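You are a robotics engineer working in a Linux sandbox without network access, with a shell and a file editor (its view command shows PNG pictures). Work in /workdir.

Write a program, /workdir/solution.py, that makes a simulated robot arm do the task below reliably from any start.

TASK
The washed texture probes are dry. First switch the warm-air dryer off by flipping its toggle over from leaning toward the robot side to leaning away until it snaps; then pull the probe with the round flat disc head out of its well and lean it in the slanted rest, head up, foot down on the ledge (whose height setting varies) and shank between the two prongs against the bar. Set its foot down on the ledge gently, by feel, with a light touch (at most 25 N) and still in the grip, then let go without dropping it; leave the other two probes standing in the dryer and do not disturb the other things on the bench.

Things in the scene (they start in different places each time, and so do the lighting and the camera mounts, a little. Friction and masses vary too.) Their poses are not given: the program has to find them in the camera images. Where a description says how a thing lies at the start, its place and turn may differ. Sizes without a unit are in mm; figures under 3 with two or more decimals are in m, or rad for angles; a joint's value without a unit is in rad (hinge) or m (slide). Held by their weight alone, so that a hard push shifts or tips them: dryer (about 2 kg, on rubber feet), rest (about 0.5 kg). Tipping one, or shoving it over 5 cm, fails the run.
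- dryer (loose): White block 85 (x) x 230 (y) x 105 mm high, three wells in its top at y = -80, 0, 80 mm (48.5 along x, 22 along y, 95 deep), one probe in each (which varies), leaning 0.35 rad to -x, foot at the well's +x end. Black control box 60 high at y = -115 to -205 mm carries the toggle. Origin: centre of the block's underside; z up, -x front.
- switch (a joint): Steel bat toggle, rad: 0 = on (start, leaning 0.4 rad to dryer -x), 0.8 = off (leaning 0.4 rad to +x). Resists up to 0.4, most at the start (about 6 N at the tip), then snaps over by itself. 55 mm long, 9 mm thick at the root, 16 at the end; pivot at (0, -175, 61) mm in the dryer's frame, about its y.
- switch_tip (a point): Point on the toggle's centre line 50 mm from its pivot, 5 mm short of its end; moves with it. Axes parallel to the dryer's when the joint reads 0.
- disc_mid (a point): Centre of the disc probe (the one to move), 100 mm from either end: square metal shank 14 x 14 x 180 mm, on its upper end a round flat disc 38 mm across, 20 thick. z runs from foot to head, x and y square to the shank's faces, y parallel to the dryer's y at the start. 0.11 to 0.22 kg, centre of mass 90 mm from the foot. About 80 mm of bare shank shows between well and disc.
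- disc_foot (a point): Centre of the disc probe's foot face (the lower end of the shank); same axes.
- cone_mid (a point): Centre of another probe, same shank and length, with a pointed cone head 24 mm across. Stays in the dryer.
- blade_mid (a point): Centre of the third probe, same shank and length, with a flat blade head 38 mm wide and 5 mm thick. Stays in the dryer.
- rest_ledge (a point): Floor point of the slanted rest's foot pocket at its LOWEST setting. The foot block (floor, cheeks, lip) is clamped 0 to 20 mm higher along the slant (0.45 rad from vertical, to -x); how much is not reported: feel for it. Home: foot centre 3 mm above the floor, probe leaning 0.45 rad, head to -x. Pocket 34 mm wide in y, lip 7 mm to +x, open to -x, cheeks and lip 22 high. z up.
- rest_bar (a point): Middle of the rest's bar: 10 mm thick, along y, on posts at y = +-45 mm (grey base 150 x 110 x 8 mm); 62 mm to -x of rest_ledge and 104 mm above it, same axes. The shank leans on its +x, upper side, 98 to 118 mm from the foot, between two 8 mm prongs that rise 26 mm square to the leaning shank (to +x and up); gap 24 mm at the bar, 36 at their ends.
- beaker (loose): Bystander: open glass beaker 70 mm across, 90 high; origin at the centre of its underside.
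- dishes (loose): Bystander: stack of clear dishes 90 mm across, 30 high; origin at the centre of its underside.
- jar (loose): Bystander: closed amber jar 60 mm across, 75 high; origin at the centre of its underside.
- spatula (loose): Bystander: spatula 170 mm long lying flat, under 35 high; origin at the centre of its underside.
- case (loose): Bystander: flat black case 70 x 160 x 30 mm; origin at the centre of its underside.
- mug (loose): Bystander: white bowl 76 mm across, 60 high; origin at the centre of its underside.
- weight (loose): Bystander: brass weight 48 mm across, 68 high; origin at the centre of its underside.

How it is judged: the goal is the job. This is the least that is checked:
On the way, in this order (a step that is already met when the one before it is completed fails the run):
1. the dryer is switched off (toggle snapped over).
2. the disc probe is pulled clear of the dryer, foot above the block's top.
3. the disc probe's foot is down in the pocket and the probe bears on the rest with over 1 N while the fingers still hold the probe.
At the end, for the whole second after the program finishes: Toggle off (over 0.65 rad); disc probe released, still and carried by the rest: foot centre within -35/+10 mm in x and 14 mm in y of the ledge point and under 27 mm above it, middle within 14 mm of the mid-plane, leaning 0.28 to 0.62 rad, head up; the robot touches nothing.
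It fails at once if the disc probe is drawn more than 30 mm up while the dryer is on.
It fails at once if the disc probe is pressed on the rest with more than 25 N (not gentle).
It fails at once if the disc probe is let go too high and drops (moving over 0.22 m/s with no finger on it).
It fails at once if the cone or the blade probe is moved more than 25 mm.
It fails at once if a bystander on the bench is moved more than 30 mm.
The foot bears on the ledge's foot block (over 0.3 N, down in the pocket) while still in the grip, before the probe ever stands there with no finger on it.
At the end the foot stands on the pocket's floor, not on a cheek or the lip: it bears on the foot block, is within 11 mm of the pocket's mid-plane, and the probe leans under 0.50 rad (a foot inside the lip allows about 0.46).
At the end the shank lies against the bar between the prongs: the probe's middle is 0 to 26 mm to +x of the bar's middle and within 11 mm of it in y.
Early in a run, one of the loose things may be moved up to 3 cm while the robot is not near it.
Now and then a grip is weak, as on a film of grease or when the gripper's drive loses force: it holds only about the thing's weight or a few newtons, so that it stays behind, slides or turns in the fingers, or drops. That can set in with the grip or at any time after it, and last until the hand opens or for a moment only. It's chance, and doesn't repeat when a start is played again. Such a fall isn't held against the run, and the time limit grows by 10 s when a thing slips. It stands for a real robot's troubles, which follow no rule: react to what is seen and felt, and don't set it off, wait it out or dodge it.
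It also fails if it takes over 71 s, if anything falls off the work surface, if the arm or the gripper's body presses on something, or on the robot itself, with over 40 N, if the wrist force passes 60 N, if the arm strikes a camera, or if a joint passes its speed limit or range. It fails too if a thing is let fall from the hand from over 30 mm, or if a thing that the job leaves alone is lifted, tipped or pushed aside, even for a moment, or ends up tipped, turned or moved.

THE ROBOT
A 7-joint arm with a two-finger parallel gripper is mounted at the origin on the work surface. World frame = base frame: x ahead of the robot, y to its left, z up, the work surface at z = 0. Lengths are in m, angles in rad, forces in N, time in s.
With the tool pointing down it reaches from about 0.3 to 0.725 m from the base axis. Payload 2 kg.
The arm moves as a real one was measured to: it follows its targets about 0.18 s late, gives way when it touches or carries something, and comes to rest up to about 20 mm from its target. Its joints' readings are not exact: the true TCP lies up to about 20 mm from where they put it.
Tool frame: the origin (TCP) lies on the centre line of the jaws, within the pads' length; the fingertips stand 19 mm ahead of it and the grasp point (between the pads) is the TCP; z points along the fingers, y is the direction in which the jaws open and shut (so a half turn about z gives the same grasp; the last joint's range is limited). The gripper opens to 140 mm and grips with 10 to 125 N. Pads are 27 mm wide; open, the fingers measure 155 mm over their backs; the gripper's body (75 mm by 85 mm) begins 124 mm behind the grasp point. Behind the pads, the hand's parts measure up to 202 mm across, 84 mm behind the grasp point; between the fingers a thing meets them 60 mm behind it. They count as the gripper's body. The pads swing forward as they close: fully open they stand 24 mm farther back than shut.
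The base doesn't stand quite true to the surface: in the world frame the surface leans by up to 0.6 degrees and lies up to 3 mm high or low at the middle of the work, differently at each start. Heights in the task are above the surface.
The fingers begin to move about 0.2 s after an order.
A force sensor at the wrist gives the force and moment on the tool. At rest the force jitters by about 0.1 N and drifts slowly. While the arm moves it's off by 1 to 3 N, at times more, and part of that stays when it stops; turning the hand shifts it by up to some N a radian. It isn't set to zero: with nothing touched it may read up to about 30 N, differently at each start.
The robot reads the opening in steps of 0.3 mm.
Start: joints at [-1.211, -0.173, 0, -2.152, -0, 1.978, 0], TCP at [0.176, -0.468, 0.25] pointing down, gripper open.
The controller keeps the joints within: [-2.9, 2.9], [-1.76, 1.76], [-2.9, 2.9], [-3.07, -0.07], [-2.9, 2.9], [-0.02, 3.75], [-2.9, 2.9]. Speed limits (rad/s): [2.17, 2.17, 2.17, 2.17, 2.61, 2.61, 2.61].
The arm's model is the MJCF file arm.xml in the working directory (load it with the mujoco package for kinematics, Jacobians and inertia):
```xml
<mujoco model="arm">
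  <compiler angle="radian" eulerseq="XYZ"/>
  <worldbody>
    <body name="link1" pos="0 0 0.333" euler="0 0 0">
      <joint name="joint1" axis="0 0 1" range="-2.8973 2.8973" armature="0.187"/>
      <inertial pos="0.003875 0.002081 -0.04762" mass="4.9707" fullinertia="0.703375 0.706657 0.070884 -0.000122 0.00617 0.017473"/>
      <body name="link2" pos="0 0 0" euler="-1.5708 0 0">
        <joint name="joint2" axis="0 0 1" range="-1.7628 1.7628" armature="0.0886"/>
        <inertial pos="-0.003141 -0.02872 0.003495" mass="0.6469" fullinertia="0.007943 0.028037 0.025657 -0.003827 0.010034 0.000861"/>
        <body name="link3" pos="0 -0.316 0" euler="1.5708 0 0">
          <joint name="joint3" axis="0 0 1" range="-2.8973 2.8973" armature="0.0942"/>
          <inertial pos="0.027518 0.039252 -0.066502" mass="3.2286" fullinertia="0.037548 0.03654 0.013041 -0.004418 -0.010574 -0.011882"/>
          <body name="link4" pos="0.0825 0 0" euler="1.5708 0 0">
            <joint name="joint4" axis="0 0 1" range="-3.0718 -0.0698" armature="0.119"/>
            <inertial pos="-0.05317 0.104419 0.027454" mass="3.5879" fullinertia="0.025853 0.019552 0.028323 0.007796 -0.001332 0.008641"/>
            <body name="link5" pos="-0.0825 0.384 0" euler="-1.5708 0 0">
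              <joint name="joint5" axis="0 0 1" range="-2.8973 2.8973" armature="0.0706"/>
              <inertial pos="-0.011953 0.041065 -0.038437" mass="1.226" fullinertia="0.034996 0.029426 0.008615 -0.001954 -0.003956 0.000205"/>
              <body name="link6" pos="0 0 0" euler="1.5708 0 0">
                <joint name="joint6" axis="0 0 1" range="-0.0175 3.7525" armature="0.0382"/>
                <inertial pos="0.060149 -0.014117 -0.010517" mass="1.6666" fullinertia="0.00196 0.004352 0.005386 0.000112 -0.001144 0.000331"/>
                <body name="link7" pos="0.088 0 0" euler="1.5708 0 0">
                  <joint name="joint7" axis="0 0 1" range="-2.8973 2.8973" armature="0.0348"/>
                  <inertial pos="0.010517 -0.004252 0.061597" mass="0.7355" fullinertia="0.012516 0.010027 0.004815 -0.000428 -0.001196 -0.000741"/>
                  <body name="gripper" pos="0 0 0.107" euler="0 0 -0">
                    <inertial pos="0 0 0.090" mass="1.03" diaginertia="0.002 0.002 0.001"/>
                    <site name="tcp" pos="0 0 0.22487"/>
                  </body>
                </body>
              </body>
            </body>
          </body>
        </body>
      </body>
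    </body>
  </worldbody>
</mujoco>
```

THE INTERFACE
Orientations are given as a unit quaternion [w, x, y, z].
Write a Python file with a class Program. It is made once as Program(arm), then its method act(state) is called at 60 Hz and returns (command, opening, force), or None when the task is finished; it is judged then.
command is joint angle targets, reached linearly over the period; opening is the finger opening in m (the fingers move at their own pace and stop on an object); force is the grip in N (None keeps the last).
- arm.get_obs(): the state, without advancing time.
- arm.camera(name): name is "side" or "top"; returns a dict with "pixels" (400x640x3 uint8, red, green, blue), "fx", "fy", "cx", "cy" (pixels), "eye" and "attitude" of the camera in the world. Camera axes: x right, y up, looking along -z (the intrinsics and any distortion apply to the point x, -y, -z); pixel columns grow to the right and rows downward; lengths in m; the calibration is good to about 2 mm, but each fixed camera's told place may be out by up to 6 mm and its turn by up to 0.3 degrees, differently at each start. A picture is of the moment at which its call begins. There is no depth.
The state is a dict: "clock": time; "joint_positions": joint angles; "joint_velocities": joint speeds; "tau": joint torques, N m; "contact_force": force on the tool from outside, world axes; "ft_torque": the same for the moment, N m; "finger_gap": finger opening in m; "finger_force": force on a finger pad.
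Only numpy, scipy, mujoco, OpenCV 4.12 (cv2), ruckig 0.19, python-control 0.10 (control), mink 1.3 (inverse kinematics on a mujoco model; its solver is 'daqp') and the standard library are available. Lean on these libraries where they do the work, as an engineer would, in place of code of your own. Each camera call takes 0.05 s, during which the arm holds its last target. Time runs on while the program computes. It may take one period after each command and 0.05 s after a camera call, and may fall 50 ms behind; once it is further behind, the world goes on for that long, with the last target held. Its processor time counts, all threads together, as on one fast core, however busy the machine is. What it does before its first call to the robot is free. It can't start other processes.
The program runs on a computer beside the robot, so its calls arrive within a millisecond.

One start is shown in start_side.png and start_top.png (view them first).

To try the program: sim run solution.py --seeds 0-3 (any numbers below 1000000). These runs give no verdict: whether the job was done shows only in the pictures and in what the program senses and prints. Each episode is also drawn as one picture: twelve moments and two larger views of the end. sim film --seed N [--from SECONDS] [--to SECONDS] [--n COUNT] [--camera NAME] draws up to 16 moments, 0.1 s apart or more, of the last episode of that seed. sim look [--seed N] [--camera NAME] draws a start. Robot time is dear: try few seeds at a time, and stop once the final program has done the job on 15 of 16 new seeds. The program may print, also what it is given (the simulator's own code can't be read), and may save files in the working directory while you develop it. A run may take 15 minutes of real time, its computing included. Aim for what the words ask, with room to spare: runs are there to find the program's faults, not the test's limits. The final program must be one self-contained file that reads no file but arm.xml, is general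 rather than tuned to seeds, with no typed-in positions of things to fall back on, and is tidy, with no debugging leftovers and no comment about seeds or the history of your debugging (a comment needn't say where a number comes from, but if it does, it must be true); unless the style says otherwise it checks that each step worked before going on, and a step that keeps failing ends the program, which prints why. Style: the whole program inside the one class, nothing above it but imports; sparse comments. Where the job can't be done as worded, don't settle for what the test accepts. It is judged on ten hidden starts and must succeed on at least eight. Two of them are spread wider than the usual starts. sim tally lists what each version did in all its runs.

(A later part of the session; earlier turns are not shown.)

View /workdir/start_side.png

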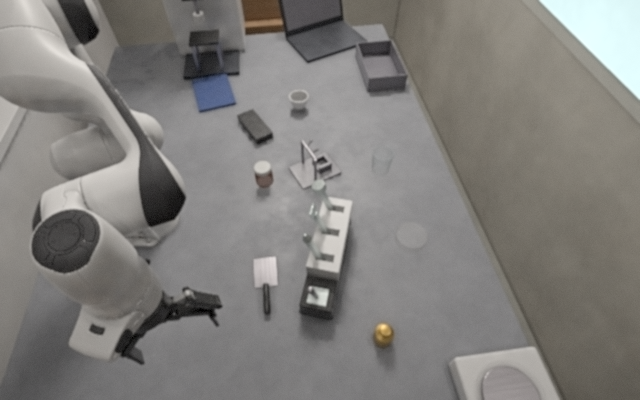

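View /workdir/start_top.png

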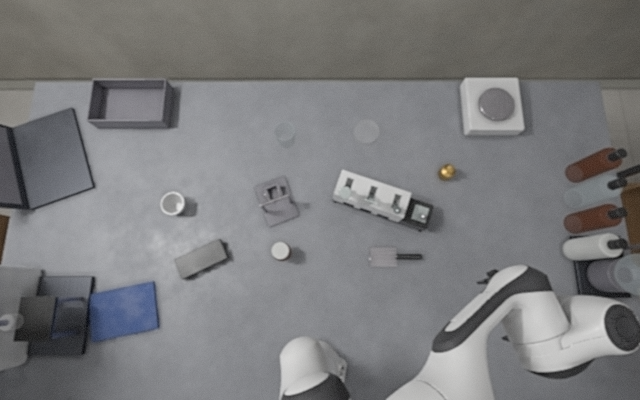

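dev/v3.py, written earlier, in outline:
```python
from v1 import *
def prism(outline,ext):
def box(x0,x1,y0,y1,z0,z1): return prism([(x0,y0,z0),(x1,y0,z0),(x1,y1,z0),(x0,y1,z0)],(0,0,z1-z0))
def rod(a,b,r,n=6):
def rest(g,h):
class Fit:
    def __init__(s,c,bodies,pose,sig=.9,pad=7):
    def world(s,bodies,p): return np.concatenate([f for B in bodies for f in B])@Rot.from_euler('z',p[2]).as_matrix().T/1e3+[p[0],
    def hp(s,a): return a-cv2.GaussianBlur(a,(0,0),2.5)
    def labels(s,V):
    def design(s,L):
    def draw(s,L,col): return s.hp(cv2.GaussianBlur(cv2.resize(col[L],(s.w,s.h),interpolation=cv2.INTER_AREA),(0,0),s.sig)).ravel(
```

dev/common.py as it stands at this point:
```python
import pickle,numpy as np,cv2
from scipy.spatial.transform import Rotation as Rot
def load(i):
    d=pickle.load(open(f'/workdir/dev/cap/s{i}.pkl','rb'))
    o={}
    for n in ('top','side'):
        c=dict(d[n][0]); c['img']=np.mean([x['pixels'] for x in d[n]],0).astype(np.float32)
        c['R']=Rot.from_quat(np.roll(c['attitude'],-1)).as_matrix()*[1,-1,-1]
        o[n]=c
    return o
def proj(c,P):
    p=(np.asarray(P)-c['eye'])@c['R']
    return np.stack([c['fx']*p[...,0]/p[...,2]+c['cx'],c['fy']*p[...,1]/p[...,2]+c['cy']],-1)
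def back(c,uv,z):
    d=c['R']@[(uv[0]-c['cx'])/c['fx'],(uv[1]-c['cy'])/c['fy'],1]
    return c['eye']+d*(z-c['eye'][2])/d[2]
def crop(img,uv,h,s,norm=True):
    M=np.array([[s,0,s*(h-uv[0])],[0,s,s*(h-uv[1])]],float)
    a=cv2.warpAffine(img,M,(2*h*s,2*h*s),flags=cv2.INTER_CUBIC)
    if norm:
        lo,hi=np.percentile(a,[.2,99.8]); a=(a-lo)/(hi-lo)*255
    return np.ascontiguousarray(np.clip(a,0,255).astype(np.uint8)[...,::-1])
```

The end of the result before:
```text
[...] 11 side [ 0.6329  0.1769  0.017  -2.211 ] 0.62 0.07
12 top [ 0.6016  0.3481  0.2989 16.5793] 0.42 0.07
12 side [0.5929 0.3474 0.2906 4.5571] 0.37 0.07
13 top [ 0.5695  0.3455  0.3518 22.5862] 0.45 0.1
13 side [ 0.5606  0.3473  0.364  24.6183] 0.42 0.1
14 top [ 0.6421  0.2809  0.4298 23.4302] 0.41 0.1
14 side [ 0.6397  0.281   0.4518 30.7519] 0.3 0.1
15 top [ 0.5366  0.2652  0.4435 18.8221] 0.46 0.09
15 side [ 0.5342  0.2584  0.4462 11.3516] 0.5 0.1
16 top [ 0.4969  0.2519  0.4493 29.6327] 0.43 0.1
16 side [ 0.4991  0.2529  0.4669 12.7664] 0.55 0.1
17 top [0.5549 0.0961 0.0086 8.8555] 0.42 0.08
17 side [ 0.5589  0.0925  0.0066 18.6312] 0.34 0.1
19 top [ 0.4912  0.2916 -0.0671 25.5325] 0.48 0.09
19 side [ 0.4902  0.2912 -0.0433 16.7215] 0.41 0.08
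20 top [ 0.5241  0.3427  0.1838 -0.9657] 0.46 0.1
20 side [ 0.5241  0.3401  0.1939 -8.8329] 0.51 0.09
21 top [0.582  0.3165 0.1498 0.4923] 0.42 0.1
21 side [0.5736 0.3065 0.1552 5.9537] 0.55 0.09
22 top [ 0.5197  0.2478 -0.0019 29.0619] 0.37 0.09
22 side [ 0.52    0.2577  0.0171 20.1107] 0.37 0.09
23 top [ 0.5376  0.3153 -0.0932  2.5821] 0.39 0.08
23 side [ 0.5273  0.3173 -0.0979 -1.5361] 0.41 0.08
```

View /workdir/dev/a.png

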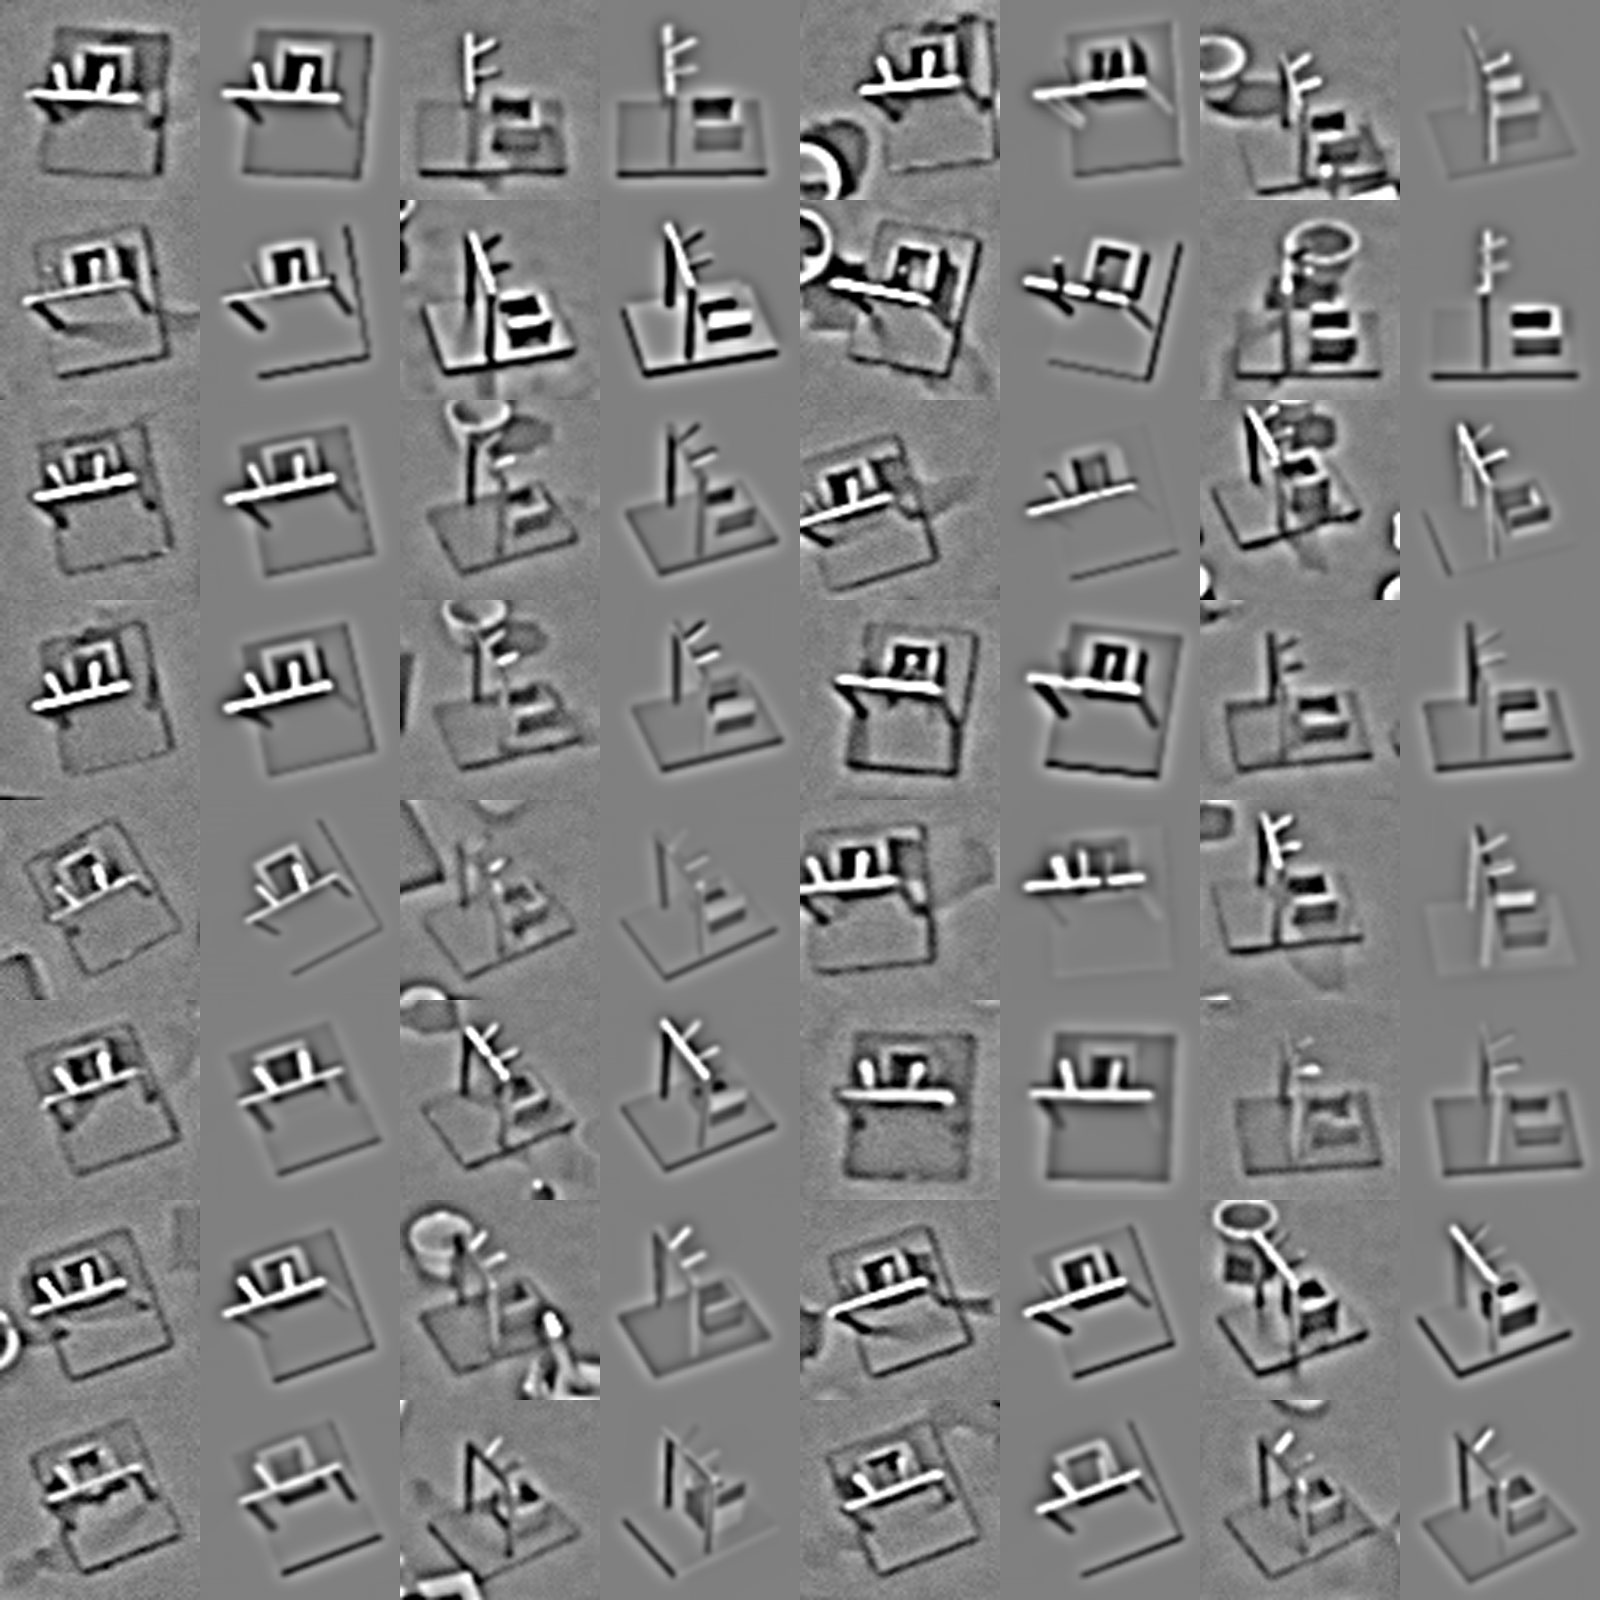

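```bash
cd /workdir/dev; cat > v4.py <<'E'
from v3 import *
from multiprocessing import Pool
good=[0,2,4,6,7,8,10,11,12,13,15,16,19,20,21,22,23]
X=pickle.load(open('rest.pkl','rb')); O={i:load(i) for i in good}
def one(a):
    i,g,xs=a; tot=0; out={}
    V0=np.concatenate([f for B in rest(g,0) for f in B]);V1=np.concatenate([f for B in rest(g,1) for f in B])-V0
    for n in('side','top'):
        x=xs[n]; F=Fit(O[i][n],rest(g,10),x,g['sig'])
        if n=='side':
            fn=lambda x:(V0+V1*x[3])@Rot.from_euler('z',x[2]).as_matrix().T/1e3+[x[0],x[1],0]
            x=F.solve(fn,x,np.array([.0015,.0015,.025,3]),5);h=x[3]
        else:
            fn=lambda x:(V0+V1*h)@Rot.from_euler('z',x[2]).as_matrix().T/1e3+[x[0],x[1],0]
            x=F.solve(fn,x[:3],np.array([.0015,.0015,.025]),5)
        out[n]=x; tot+=F.q
    return tot/2,out
g=dict(G0,sig=.9,fl=0); xs={i:{n:X[i,n] for n in('top','side')} for i in good}
with Pool(4) as p:
  for rnd in range(3):
    for k,d in dict(sig=.1,bx=2,x0=3,w=1.5,bz=3,bl=3,pr=3,zb=4,fl=.5,bdx=1.5,zl=4).items():
        v=[]
        for e in(-1,0,1):
            r=p.map(one,[(i,dict(g,**{k:g[k]+e*d}),xs[i]) for i in good]); v.append(np.mean([a[0] for a in r]))
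            if e==0: new={i:a[1] for i,a in zip(good,r)}
        xs=new; cur=v[0]-2*v[1]+v[2]; st=np.clip((v[0]-v[2])/(2*cur),-1.2,1.2) if cur<0 else np.sign(v[2]-v[0])
        g[k]=round(float(g[k]+st*d),2)
    print(v[1],g)
print(np.array([xs[i]['side'][3] for i in good]).round(1)); print(np.array([xs[i]['side'][2]-xs[i]['top'][2] for i in good]).round(3))
E
time OMP_NUM_THREADS=1 python v4.py
```

```text
0.48145154 {'bx': -38.78, 'zl': 15.2, 'x0': -36.6, 'w': 8.66, 'zb': 5.76, 'bl': 46.4, 'pr': 27.13, 'bz': -3.6, 'bdx': 1.8, 'sig': 0.91, 'fl': -0.19}
0.50255686 {'bx': -39.3, 'zl': 14.04, 'x0': -34.8, 'w': 8.26, 'zb': 5.85, 'bl': 45.1, 'pr': 25.08, 'bz': -3.54, 'bdx': 2.88, 'sig': 0.92, 'fl': -0.44}
0.50545937 {'bx': -39.34, 'zl': 13.03, 'x0': -32.94, 'w': 8.69, 'zb': 6.4, 'bl': 42.1, 'pr': 25.88, 'bz': -2.75, 'bdx': 2.99, 'sig': 0.93, 'fl': -0.25}
[12.9 15.7  1.9 17.5  1.9 16.6 18.   4.8 10.  12.6 13.  16.2  7.4 -2.2 11.7 26.   2.8]
[-0.022  0.011  0.008  0.014  0.005  0.014  0.005  0.     0.017  0.009  0.006  0.009  0.003  0.014  0.013  0.039 -0.006]

real	0m31.275s
user	1m49.441s
sys	0m0.358s
```

```bash
cd /workdir/dev; cat > head.py <<'E'
import itertools

import cv2
import mujoco
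import numpy as np
from scipy.optimize import least_squares
from scipy.spatial.transform import Rotation


class Program:
    """Switch the dryer off and move the disc probe to the slanted rest.

    Poses are 4x4 matrices in metres; shapes are written in millimetres."""

    CAMERAS = ('top', 'side')

E
cat > shapes.py <<'E'
    # ------------------------------------------------------------ geometry

    @staticmethod
    def pose(p=(0, 0, 0), rotvec=(0, 0, 0)):
        T = np.eye(4)
        T[:3, :3] = cv2.Rodrigues(np.array(rotvec, float))[0]
        T[:3, 3] = p
        return T

    @staticmethod
    def apply(T, points):
        return np.asarray(points) @ T[:3, :3].T + T[:3, 3]

    @staticmethod
    def project(view, points):
        p = (np.asarray(points) - view['pose'][:3, 3]) @ view['pose'][:3, :3]
        return p[..., :2] / p[..., 2:] * view['focal'] + view['centre']

    def on_bench(self, x, bench=None):
        return (self.bench if bench is None else bench) @ self.pose((x[0], x[1], 0), (0, 0, x[2]))

    # A solid is an array [lower ring, upper ring], counter-clockwise seen from the upper end.

    @staticmethod
    def prism(outline, z0, z1):
        return np.array([[(x, y, z) for x, y in outline] for z in (z0, z1)]) / 1000

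    def box(self, x0, x1, y0, y1, z0, z1):
        return self.prism([(x0, y0), (x1, y0), (x1, y1), (x0, y1)], z0, z1)

    @staticmethod
    def rod(a, b, r0, r1=None, sides=6):
        a, b = np.array(a, float), np.array(b, float)
        w = (b - a) / np.linalg.norm(b - a)
        u = np.cross(w, (0.5, 0.3, 0.8))
        u /= np.linalg.norm(u)
        t = np.arange(sides)[:, None] * 2 * np.pi / sides
        ring = np.cos(t) * u + np.sin(t) * np.cross(w, u)
        return np.array([a + r0 * ring, b + (r1 or r0) * ring]) / 1000

    def probe_shape(self, T, head='disc', start=0):
        heads = {'disc': lambda: self.rod((0, 0, 180), (0, 0, 200), 19.2, sides=14),
                 'cone': lambda: self.rod((0, 0, 180), (0, 0, 200), 12, 2, 8),
                 'blade': lambda: self.box(-2.5, 2.5, -19, 19, 180, 200)}
        return [self.apply(T, s) for s in (self.box(-7, 7, -7, 7, start, 180), heads[head]())]

    def well(self, k):
        """Foot frame of a probe standing in well k, in the dryer's frame."""
        return self.pose((0.0177, 0.08 * (k - 1), 0.0124), (0, -0.35, 0))

    def dryer_shape(self, heads=(), toggle=None):
        solids = [self.box(-40, 40, -201, -115, 0, 60), self.box(-25, 25, -192, -146, 60, 61),
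                  self.box(-42.5, 42.5, -115, 115, 0, 105)]
        solids += [self.box(-24.2, 24.2, y - 11, y + 11, 105, 105) for y in (-80, 0, 80)]
        if toggle is not None:
            tip = (55 * np.sin(toggle), -175, 61 + 55 * np.cos(toggle))
            solids.append(self.rod((0, -175, 61), tip, 4.5, 8))
        for k in reversed(range(len(heads))):
            solids += self.probe_shape(self.well(k), heads[k], 100)
        return solids

    def rest_shape(self, setting):
        """The origin is on the bench, below the ledge point."""
        dx, z = -435 * setting, 12 + 900 * setting
        x0, x1, x2 = dx - 35, dx + 6, dx + 14.5
        walls = [(x0, -25.5), (x2, -25.5), (x2, 25.5), (x0, 25.5), (x0, 17), (x1, 17), (x1, -17), (x0, -17)]
        solids = [self.box(-116, 34, -55, 55, 0, 8), self.box(x0, x2, -25.5, 25.5, 7, z),
                  self.prism(walls, z, z + 22)]
        solids += [self.rod((-62, y, 8), (-62, y, 115), 5) for y in (45, -45)]
        solids += [self.rod((-62, -45, 115), (-62, 45, 115), 5)]
        return solids + [self.rod((-62, 16 * s, 115), (-38.6, 22 * s, 126.3), 4) for s in (1, -1)]

    def hand_shape(self, gap):
        """The free ends of the pads, and boxes around the rest of the hand, in the tool frame."""
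        half = 500 * gap
        tip = 19 - 100 * (1 - np.sqrt(1 - (half / 100 - 0.05) ** 2))
        pads = [self.box(-13.5, 13.5, y, y + 7.5, tip - 62, tip) for y in (half, -half - 7.5)]
        bulk = [self.box(-17, 17, y, y + 22, tip - 80, tip - 42) for y in (half - 2, -half - 20)]
        bulk += [self.box(-20, 20, -half - 50, half + 50, -140, tip - 80), self.box(-50, 50, -50, 50, -400, -124)]
        return pads, bulk

    # ------------------------------------------------------------ vision

    class Patch:
        """Part of a picture, explained by a rendered shape with a free brightness on each face.

        Picture and rendering are high-passed, so soft shadows hardly count."""

        FINE = 4

        def __init__(self, view, solids, hidden=(), margin=7):
            self.view = view
            self.faces, first = [], 0
            for solid in solids:
                n = solid.shape[1]
                ring, points = np.arange(n), solid.reshape(-1, 3)
                faces = [np.array([i, (i + 1) % n, (i + 1) % n + n, i + n]) for i in ring] + [ring[::-1], ring + n]
                seen = []
                for k, face in enumerate(faces):
                    uv = Program.project(view, points[face]).astype(np.float32)
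                    if cv2.contourArea(uv, True) < -0.05:
                        depth = np.linalg.norm(points[face].mean(0) - view['pose'][:3, 3])
                        seen.append((k >= n, -depth, k))
                self.faces += [faces[k] + first for *_, k in sorted(seen)]
                first += 2 * n
            uv = self.pixels(solids)
            size = np.array(view['grey'].shape[::-1])
            self.corner = np.clip(uv.min(0).astype(int) - margin, 0, size - 16)
            end = np.clip(uv.max(0).astype(int) + margin + 1, self.corner + 16, size)
            self.size = w, h = tuple(int(v) for v in end - self.corner)
            self.picture = self.high_pass(view['grey'][self.corner[1]:end[1], self.corner[0]:end[0]])
            self.open = np.ones((h, w), np.uint8)
            for solid in hidden:
                hull = cv2.convexHull(np.int32(np.round(self.pixels([solid]) - self.corner)))
                cv2.fillConvexPoly(self.open, hull, 0)
            rows, columns = np.indices((h * self.FINE, w * self.FINE)) // self.FINE
            self.bins = ((rows * w + columns) * (len(self.faces) + 1)).ravel()
            self.weights = None

        @staticmethod
        def high_pass(image):
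            return image - cv2.GaussianBlur(image, (0, 0), 2.5)

        def pixels(self, solids):
            return Program.project(self.view, np.concatenate([s.reshape(-1, 3) for s in solids]))

        def labels(self, solids):
            uv = np.int32(np.round(((self.pixels(solids) - self.corner + 0.5) * self.FINE - 0.5) * 16))
            image = np.zeros((self.size[1] * self.FINE, self.size[0] * self.FINE), np.uint8)
            for k, face in enumerate(self.faces):
                cv2.fillPoly(image, [uv[face]], k + 1, cv2.LINE_8, 4)
            return image

        def render(self, solids, shades):
            image = cv2.resize(shades[self.labels(solids)], self.size, interpolation=cv2.INTER_AREA)
            return self.high_pass(cv2.GaussianBlur(image, (0, 0), 0.92))

        def compare(self, solids):
            """Solve for the shades; return the drop in robust cost that the shape brings."""
            (w, h), n = self.size, len(self.faces) + 1
            cover = np.bincount(self.bins + self.labels(solids).ravel(), minlength=w * h * n)
            cover = cover.astype(np.float32).reshape(h, w, n) / self.FINE ** 2
            self.window = cv2.dilate(np.uint8(cover[..., 0] < 1), np.ones((5, 5))) & self.open
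            inside = self.inside = np.flatnonzero(self.window)
            A = self.basis = self.high_pass(cv2.GaussianBlur(cover, (0, 0), 0.92)).reshape(-1, n)[inside]
            y = self.picture.ravel()[inside]
            self.weights = np.ones_like(y)
            for _ in range(3):
                weighted = A.T * self.weights
                self.shades = np.float32(np.linalg.solve(weighted @ A + 0.02 * np.eye(n), weighted @ y))
                self.residual = y - A @ self.shades
                scale = max(2.0, 3 * np.median(np.abs(self.residual))) if len(y) else 1
                self.weights = 1 / (1 + (self.residual / scale) ** 2)
            before = np.log1p((y / 3) ** 2).sum()
            self.gain = before - np.log1p((self.residual / 3) ** 2).sum()
            self.quality = self.gain / (before + 10)
            return self.gain

        def normal_equations(self, pairs):
            J = np.stack([(self.render(a, self.shades) - self.render(b, self.shades)).ravel()[self.inside] / 2
                          for a, b in pairs], 1)
            A, weighted = self.basis, self.basis.T * self.weights
            J = J - A @ np.linalg.solve(weighted @ A + 0.02 * np.eye(A.shape[1]), weighted @ J)
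            return (J.T * self.weights) @ J, (J.T * self.weights) @ self.residual

        def slide(self, solids, shades, reach):
            """Pixel shift at which a rendering with the given shades matches best."""
            template = self.render(solids, shades) * self.window
            (u, v), (w, h) = self.corner, self.size
            grey = cv2.copyMakeBorder(self.view['grey'], *[reach] * 4, cv2.BORDER_REPLICATE)
            area = self.high_pass(grey[v:v + h + 2 * reach, u:u + w + 2 * reach])
            score = cv2.matchTemplate(np.arcsinh(area / 6), np.arcsinh(template / 6), cv2.TM_CCORR)
            return np.array(cv2.minMaxLoc(score)[3]) - reach

    def fit(self, views, shape, x, steps, hidden=(), rounds=6):
        """Gauss-Newton fit of the solids shape(x) to the views."""
        x, steps = np.array(x, float), np.array(steps)
        solids = shape(x)
        patches = [self.Patch(view, solids, hidden) for view in views]
        for _ in range(rounds):
            pairs = [(shape(x + d), shape(x - d)) for d in np.diag(steps)]
            H, g = 20 * np.eye(len(x)), np.zeros(len(x))
            for patch in patches:
                patch.compare(solids)
                dH, dg = patch.normal_equations(pairs)
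                H, g = H + dH, g + dg
            dx = np.clip(1.4 * np.linalg.solve(H, g), -2.5, 2.5)
            x += dx * steps
            solids = shape(x)
            if np.abs(dx).max() < 0.1:
                break
        for patch in patches:
            patch.compare(solids)
        return x, patches

    def level_shift(self, view, point, pixels):
        """Horizontal displacement that moves the point's image by the given pixels."""
        uv = self.project(view, point + np.diag([0.01, 0.01, 0]))
        return 0.01 * np.linalg.solve((uv[:2] - uv[2]).T, pixels)

    def search(self, view, features, count, allowed=None):
        """Bench poses (x, y, yaw) within reach at which the view shows the given level lines.

        A line is (x, y, z, length, axis, kernel across it, weight)."""
        cell, n, pad = 0.004, 290, 54
        grey = cv2.GaussianBlur(np.log(view['grey'] + 10), (0, 0), 0.6)
        K = np.c_[np.vstack([np.diag(view['focal']), [0, 0]]), np.r_[view['centre'], 1]]
        P = K @ np.linalg.inv(view['pose'])[:3]
        found = []
        for yaw in np.arange(-1.35, 1.36, 0.09):
            T = self.pose((0.55, 0, 0), (0, 0, yaw)) @ self.pose((-cell * n / 2, -cell * n / 2, 0))
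            steps = np.arange(n, dtype=np.float32) * cell
            x, y = (np.float32(T[k, 0]) * steps + np.float32(T[k, 1]) * steps[:, None] + np.float32(T[k, 3]) for k in (0, 1))
            valid = (x > 0.28) & (x * x + y * y < 0.82 ** 2)
            u, v, w, h = cv2.boundingRect(np.uint8(valid))
            x, y, valid = (a[v:v + h, u:u + w] for a in (x, y, valid))
            score, maps = np.zeros((h, w), np.float32), {}
            for fx, fy, fz, length, axis, kernel, weight in features:
                if fz not in maps:
                    H = P @ T @ [[cell, 0, (u - pad) * cell], [0, cell, (v - pad) * cell], [0, 0, fz / 1000], [0, 0, 1]]
                    maps[fz] = cv2.warpPerspective(grey, H, (w + 2 * pad, h + 2 * pad),
                                                   flags=cv2.WARP_INVERSE_MAP | cv2.INTER_LINEAR)
                key = (fz, length, axis, kernel)
                if key not in maps:
                    cells = round(length / 1000 / cell) | 1
                    kernels = (np.ones(cells) / cells, np.array(kernel, float))
                    response = cv2.sepFilter2D(maps[fz], -1, *kernels[::1 if axis == 'x' else -1])
                    maps[key] = response / (np.abs(response) + 0.06)
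                i, j = (round(f / 1000 / cell) + pad for f in (fx, fy))
                score += weight * maps[key][j:j + h, i:i + w]
            score[~valid if allowed is None else ~(valid & allowed(x, y))] = -np.inf
            for _ in range(min(count, 2)):
                j, i = np.unravel_index(score.argmax(), score.shape)
                found.append((score[j, i], x[j, i], y[j, i], yaw))
                score[max(j - 6, 0):j + 6, max(i - 6, 0):i + 6] = -np.inf
        best = []
        for _, *x in sorted(found, reverse=True):
            if all(np.hypot(x[0] - b[0], x[1] - b[1]) > 0.015 for b in best):
                best.append(np.array(x, float))
        return best[:count]

    def search_dryer(self, view):
        step = (-1, 0, 1)
        lines = [(x, 0, 105, 220, 'y', step, -2 * np.sign(x)) for x in (-42.5, 42.5)]
        lines += [(0, y, 105, 80, 'x', step, -2 * np.sign(y)) for y in (-115, 115)]
        lines += [(8, y + d, 105, 28, 'x', step, np.sign(d)) for y in (-80, 0, 80) for d in (-11, 11)]
        lines += [(x, -169, 61, 44, 'y', step, -np.sign(x)) for x in (-25, 25)]
        lines += [(0, -169 + d, 61, 44, 'x', step, -np.sign(d)) for d in (-23, 23)]
        return self.search(view, lines, 1)

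    def search_rest(self, view, dryer):
        step, ridge = (-1, 0, 1), (-0.5, 0, 1, 0, -0.5)
        lines = [(-62, y, 116, 44, 'y', ridge, 1.5) for y in (-22, 22)]
        lines += [(-116, y, 5, 50, 'y', ridge, -1) for y in (-26, 26)]
        lines += [(x, y, 6, 70, 'x', ridge, -0.5) for x in (-78, -4) for y in (-55, 55)]
        lines += [(-14, y, 43, 28, 'x', step, np.sign(y)) for y in (-17, 17)]
        lines += [(-14, y, 43, 28, 'x', ridge, 0.7) for y in (-21, 21)]
        lines += [(2, 0, 43, 30, 'y', step, 1.5)]
        c, s = float(np.cos(dryer[2])), float(np.sin(dryer[2]))

        def beside_dryer(x, y):
            x, y = x - float(dryer[0]), y - float(dryer[1])
            return (np.abs(c * x + s * y) > 0.09) | (np.abs(c * y - s * x + 0.045) > 0.2)
        return self.search(view, lines, 5, beside_dryer)

E
cat > t1.py <<'E'
import time,pickle,sys
exec(open('head.py').read()+open('shapes.py').read())
np.set_printoptions(precision=4,suppress=True,linewidth=190); cv2.setNumThreads(1)
def view(frames):
    f=frames[0];T=np.eye(4);T[:3,:3]=Rotation.from_quat(np.roll(f['attitude'],-1)).as_matrix()*[1,-1,-1];T[:3,3]=f['eye']
    return dict(pose=T,focal=np.array([f['fx'],f['fy']]),centre=np.array([f['cx'],f['cy']]),grey=np.mean([x['pixels'] for x in frames],(0,3),dtype=np.float32))
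P=Program();P.bench=np.eye(4)
if __name__=='__main__':
  for i in range(24):
    d=pickle.load(open(f'cap/s{i}.pkl','rb'));V={n:view(d[n][:3]) for n in P.CAMERAS}
    t=time.time();x=P.search_dryer(V['top'])[0];t1=time.time()
    D=P.dryer_shape(toggle=-.4);sh=lambda x:[P.apply(P.on_bench(x),s) for s in D]
    xt,(pt,)=P.fit([V['top']],sh,x,[.0015,.0015,.015]);xs,(ps,)=P.fit([V['side']],sh,xt,[.0015,.0015,.015],rounds=10);t2=time.time()
    sc={}
    for heads in itertools.permutations(('disc','cone','blade')):
        v=[]
        for n,xx in(('top',xt),('side',xs)):
            S=[P.apply(P.on_bench(xx),s) for s in P.dryer_shape(heads,-.4)];v.append(P.Patch(V[n],S).compare(S))
        sc[heads]=np.array(v)
    per=np.array([max((v for h,v in sc.items() if h[k]=='disc'),key=sum) for k in range(3)]);per-=per[per.sum(1).argmax()]
    tg=[]
    for a in(-.4,.4):
        S=[P.apply(P.on_bench(xs),s) for s in P.dryer_shape((),a)];tg.append(P.Patch(V['side'],S).compare(S))
    t3=time.time()
    C=P.search_rest(V['top'],xt);t4=time.time();R=[]
    rs=lambda x:[P.apply(P.on_bench(x),s) for s in P.rest_shape(x[3] if len(x)>3 else .01)]
    for c in C:
        xr,(p,)=P.fit([V['top']],rs,c,[.0015,.0015,.025],rounds=4);R.append((p.quality,p.gain,xr))
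    k=int(np.argmax([r[0] for r in R]))
    print(i,xt,(xs-xt),'q %.2f %.2f'%(pt.quality,ps.quality),per.round().ravel(),'tg',round(tg[0]-tg[1]),'\n    rest',k,R[k][2],np.array([r[0] for r in R]).round(2),np.array([r[1] for r in R]).round(),np.diff([t,t1,t2,t3,t4,time.time()]).round(2))
E
OMP_NUM_THREADS=1 python t1.py
```

```text
0 [ 0.6627 -0.2162 -0.7666] [-0.008   0.001   0.0122] q 0.36 0.43 [-477. -827.    0.    0. -238. -826.] tg 238 
    rest 0 [ 0.5983  0.1659 -0.0668] [0.46 0.13 0.1  0.13 0.04] [1486.  374.  239.  373.  122.] [0.25 0.12 0.2  0.22 0.17]
1 [0.6372 0.0331 0.3097] [ 0.0047 -0.0153 -0.0019] q 0.40 0.40 [   0.    0. -230. -769. -353. -604.] tg 334 
    rest 0 [0.6285 0.3269 0.059 ] [0.47 0.12 0.05 0.03 0.03] [1562.  372.  198.  111.  142.] [0.17 0.11 0.11 0.21 0.16]
2 [ 0.6211 -0.1647 -0.5453] [-0.0002  0.0039  0.0049] q 0.36 0.38 [-289. -350.    0.    0. -398. -338.] tg 264 
    rest 0 [0.6371 0.254  0.1039] [0.48 0.16 0.07 0.25 0.09] [1384.  372.  270.  650.  252.] [0.19 0.09 0.12 0.21 0.17]
3 [ 0.4537 -0.2251 -0.0209] [0.0004 0.0012 0.0057] q 0.41 0.44 [-276. -351. -313.  -72.    0.    0.] tg 259 
    rest 0 [ 0.555   0.3554 -0.0957] [0.36 0.22 0.05 0.06 0.02] [1493.  703.  110.  209.   53.] [0.21 0.06 0.14 0.21 0.17]
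4 [ 0.6959 -0.0181 -0.2181] [0.0017 0.0025 0.01  ] q 0.44 0.50 [   0.    0. -478. -117. -458. -192.] tg 159 
    rest 0 [0.603  0.3109 0.3166] [0.52 0.22 0.11 0.1  0.09] [1424.  586.  227.  435.  234.] [0.18 0.06 0.09 0.21 0.16]
5 [ 0.6217 -0.0383 -0.1453] [0.0006 0.0015 0.0075] q 0.34 0.35 [-334. -463.    0.    0. -220. -557.] tg 163 
    rest 0 [0.5428 0.3195 0.2298] [0.43 0.14 0.04 0.05 0.09] [1364.  353.  152.  158.  299.] [0.2  0.07 0.08 0.19 0.17]
6 [ 0.4671 -0.1898 -0.303 ] [ 0.01    0.0056 -0.0422] q 0.30 0.49 [-113. -197.    0.    0. -225. -151.] tg 229 
    rest 0 [0.5582 0.3149 0.2745] [0.52 0.11 0.15 0.13 0.12] [1604.  322.  406.  316.  355.] [0.16 0.11 0.11 0.19 0.19]
7 [ 0.6773 -0.051  -0.0751] [-0.0016  0.0057  0.0036] q 0.40 0.38 [-292.  -64. -403. -223.    0.    0.] tg 348 
    rest 0 [ 0.6073  0.2447 -0.0102] [0.5  0.16 0.08 0.16 0.04] [1720.  495.  239.  432.  117.] [0.16 0.04 0.09 0.19 0.15]
8 [ 0.552  -0.1572 -0.2684] [-0.0019 -0.0036  0.0028] q 0.39 0.41 [-192. -111.    0.    0. -411.  -12.] tg 102 
    rest 0 [0.5136 0.2521 0.4372] [0.35 0.06 0.05 0.13 0.08] [776. 242. 214. 276. 169.] [0.16 0.1  0.09 0.19 0.16]
9 [ 0.5148 -0.0694  0.1882] [-0.0114  0.0009  0.0073] q 0.37 0.42 [   0.    0. -226. -662. -281. -730.] tg 175 
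    rest 0 [0.6663 0.2655 0.0596] [0.51 0.13 0.21 0.15 0.03] [1477.  331.  553.  378.  101.] [0.16 0.1  0.1  0.19 0.16]
10 [ 0.6229 -0.1642 -0.4652] [-0.0002  0.0091  0.0024] q 0.40 0.44 [-354. -732.    0.    0. -477. -604.] tg 184 
    rest 0 [0.6605 0.2109 0.4065] [0.45 0.17 0.09 0.09 0.15] [1090.  350.  293.  214.  405.] [0.17 0.1  0.12 0.22 0.16]
11 [ 0.4449 -0.2295 -0.3175] [ 0.0075  0.0003 -0.002 ] q 0.35 0.39 [-363. -354. -183. -328.    0.    0.] tg 100 
    rest 0 [0.6247 0.1861 0.036 ] [0.22 0.19 0.12 0.06 0.04] [551. 398. 226. 279. 160.] [0.17 0.12 0.12 0.21 0.17]
12 [ 0.6039  0.0415 -0.3859] [-0.0054  0.0038  0.0027] q 0.37 0.46 [   0.    0. -106. -140. -111. -112.] tg 73 
    rest 0 [0.6035 0.35   0.296 ] [0.48 0.21 0.06 0.1  0.06] [1459.  671.  313.  226.  248.] [0.19 0.08 0.1  0.2  0.16]
13 [ 0.5904 -0.1981 -0.4676] [-0.0072 -0.0021 -0.007 ] q 0.38 0.41 [   0.    0. -367. -659. -235. -557.] tg 205 
    rest 0 [0.569  0.3479 0.3567] [0.46 0.17 0.05 0.14 0.12] [1589.  487.  207.  472.  374.] [0.17 0.08 0.18 0.36 0.25]
14 [ 0.5148 -0.018   0.1499] [ 0.     -0.0075 -0.0018] q 0.42 0.39 [-172. -299.    0.    0. -260. -277.] tg 252 
    rest 0 [0.6416 0.2823 0.4486] [0.41 0.1  0.1  0.11 0.06] [1107.  439.  194.  261.  150.] [0.33 0.14 0.16 0.34 0.31]
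15 [ 0.6422  0.0428 -0.1524] [-0.0022 -0.0043 -0.0003] q 0.44 0.43 [-392. -251.    0.    0. -212. -219.] tg 61 
    rest 0 [0.5374 0.2653 0.4391] [0.49 0.17 0.08 0.08 0.06] [1360.  384.  204.  203.  179.] [0.28 0.06 0.14 0.32 0.3 ]
16 [ 0.6178 -0.2215 -0.5062] [ 0.0061  0.0045 -0.002 ] q 0.39 0.44 [   0.    0. -440.  -51. -387.  -77.] tg 100 
    rest 0 [0.4964 0.2543 0.4506] [0.36 0.07 0.09 0.16 0.06] [1002.  328.  237.  403.  152.] [0.26 0.12 0.22 0.34 0.3 ]
17 [ 0.4874 -0.2214 -0.6692] [ 0.0036 -0.0071  0.0065] q 0.36 0.40 [-513. -716. -331. -784.    0.    0.] tg 343 
    rest 0 [0.5553 0.098  0.015 ] [0.42 0.07 0.12 0.01 0.14] [954. 232. 223.  52. 327.] [0.27 0.15 0.25 0.33 0.25]
18 [0.6343 0.0172 0.24  ] [-0.0003  0.0086  0.0046] q 0.46 0.34 [-194. -362. -261. -305.    0.    0.] tg 310 
    rest 0 [ 0.6276  0.2708 -0.038 ] [0.47 0.13 0.09 0.12 0.17] [1240.  326.  359.  263.  495.] [0.28 0.06 0.11 0.31 0.27]
19 [ 0.4837 -0.1819 -0.9236] [-0.0016 -0.0074 -0.0004] q 0.42 0.48 [   0.    0. -247. -202. -381. -247.] tg 131 
    rest 0 [ 0.4906  0.2968 -0.0633] [0.48 0.01 0.07 0.19 0.08] [1126.   44.  320.  435.  179.] [0.19 0.08 0.17 0.21 0.18]
20 [ 0.4764 -0.1192 -0.2042] [0.0012 0.0013 0.003 ] q 0.40 0.44 [-210.  -79.    0.    0. -331. -128.] tg 184 
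    rest 0 [0.5245 0.3437 0.1765] [0.46 0.12 0.07 0.07 0.11] [1243.  308.  212.  274.  284.] [0.17 0.07 0.1  0.21 0.18]
21 [ 0.484  -0.1364 -0.1182] [-0.0093 -0.0057 -0.0005] q 0.41 0.41 [-256. -411. -360. -265.    0.    0.] tg 218 
    rest 0 [0.5856 0.3179 0.1562] [0.47 0.05 0.04 0.1  0.05] [1443.  198.  109.  174.  182.] [0.17 0.06 0.09 0.21 0.19]
22 [ 0.5538 -0.1628 -0.2336] [-0.0015  0.004   0.0061] q 0.39 0.47 [-274. -126.    0.    0. -253. -164.] tg 256 
    rest 0 [0.5219 0.2536 0.014 ] [0.44 0.11 0.02 0.13 0.21] [1763.  398.  109.  430.  355.] [0.17 0.07 0.09 0.2  0.16]
23 [ 0.5469 -0.1714 -0.4966] [-0.002   0.0024 -0.0183] q 0.42 0.36 [-264.  -12. -268.   36.    0.    0.] tg 215 
    rest 0 [ 0.5416  0.3156 -0.0866] [0.45 0.1  0.04 0.08 0.12] [1232.  258.  205.  186.  311.] [0.17 0.11 0.12 0.2  0.17]
```

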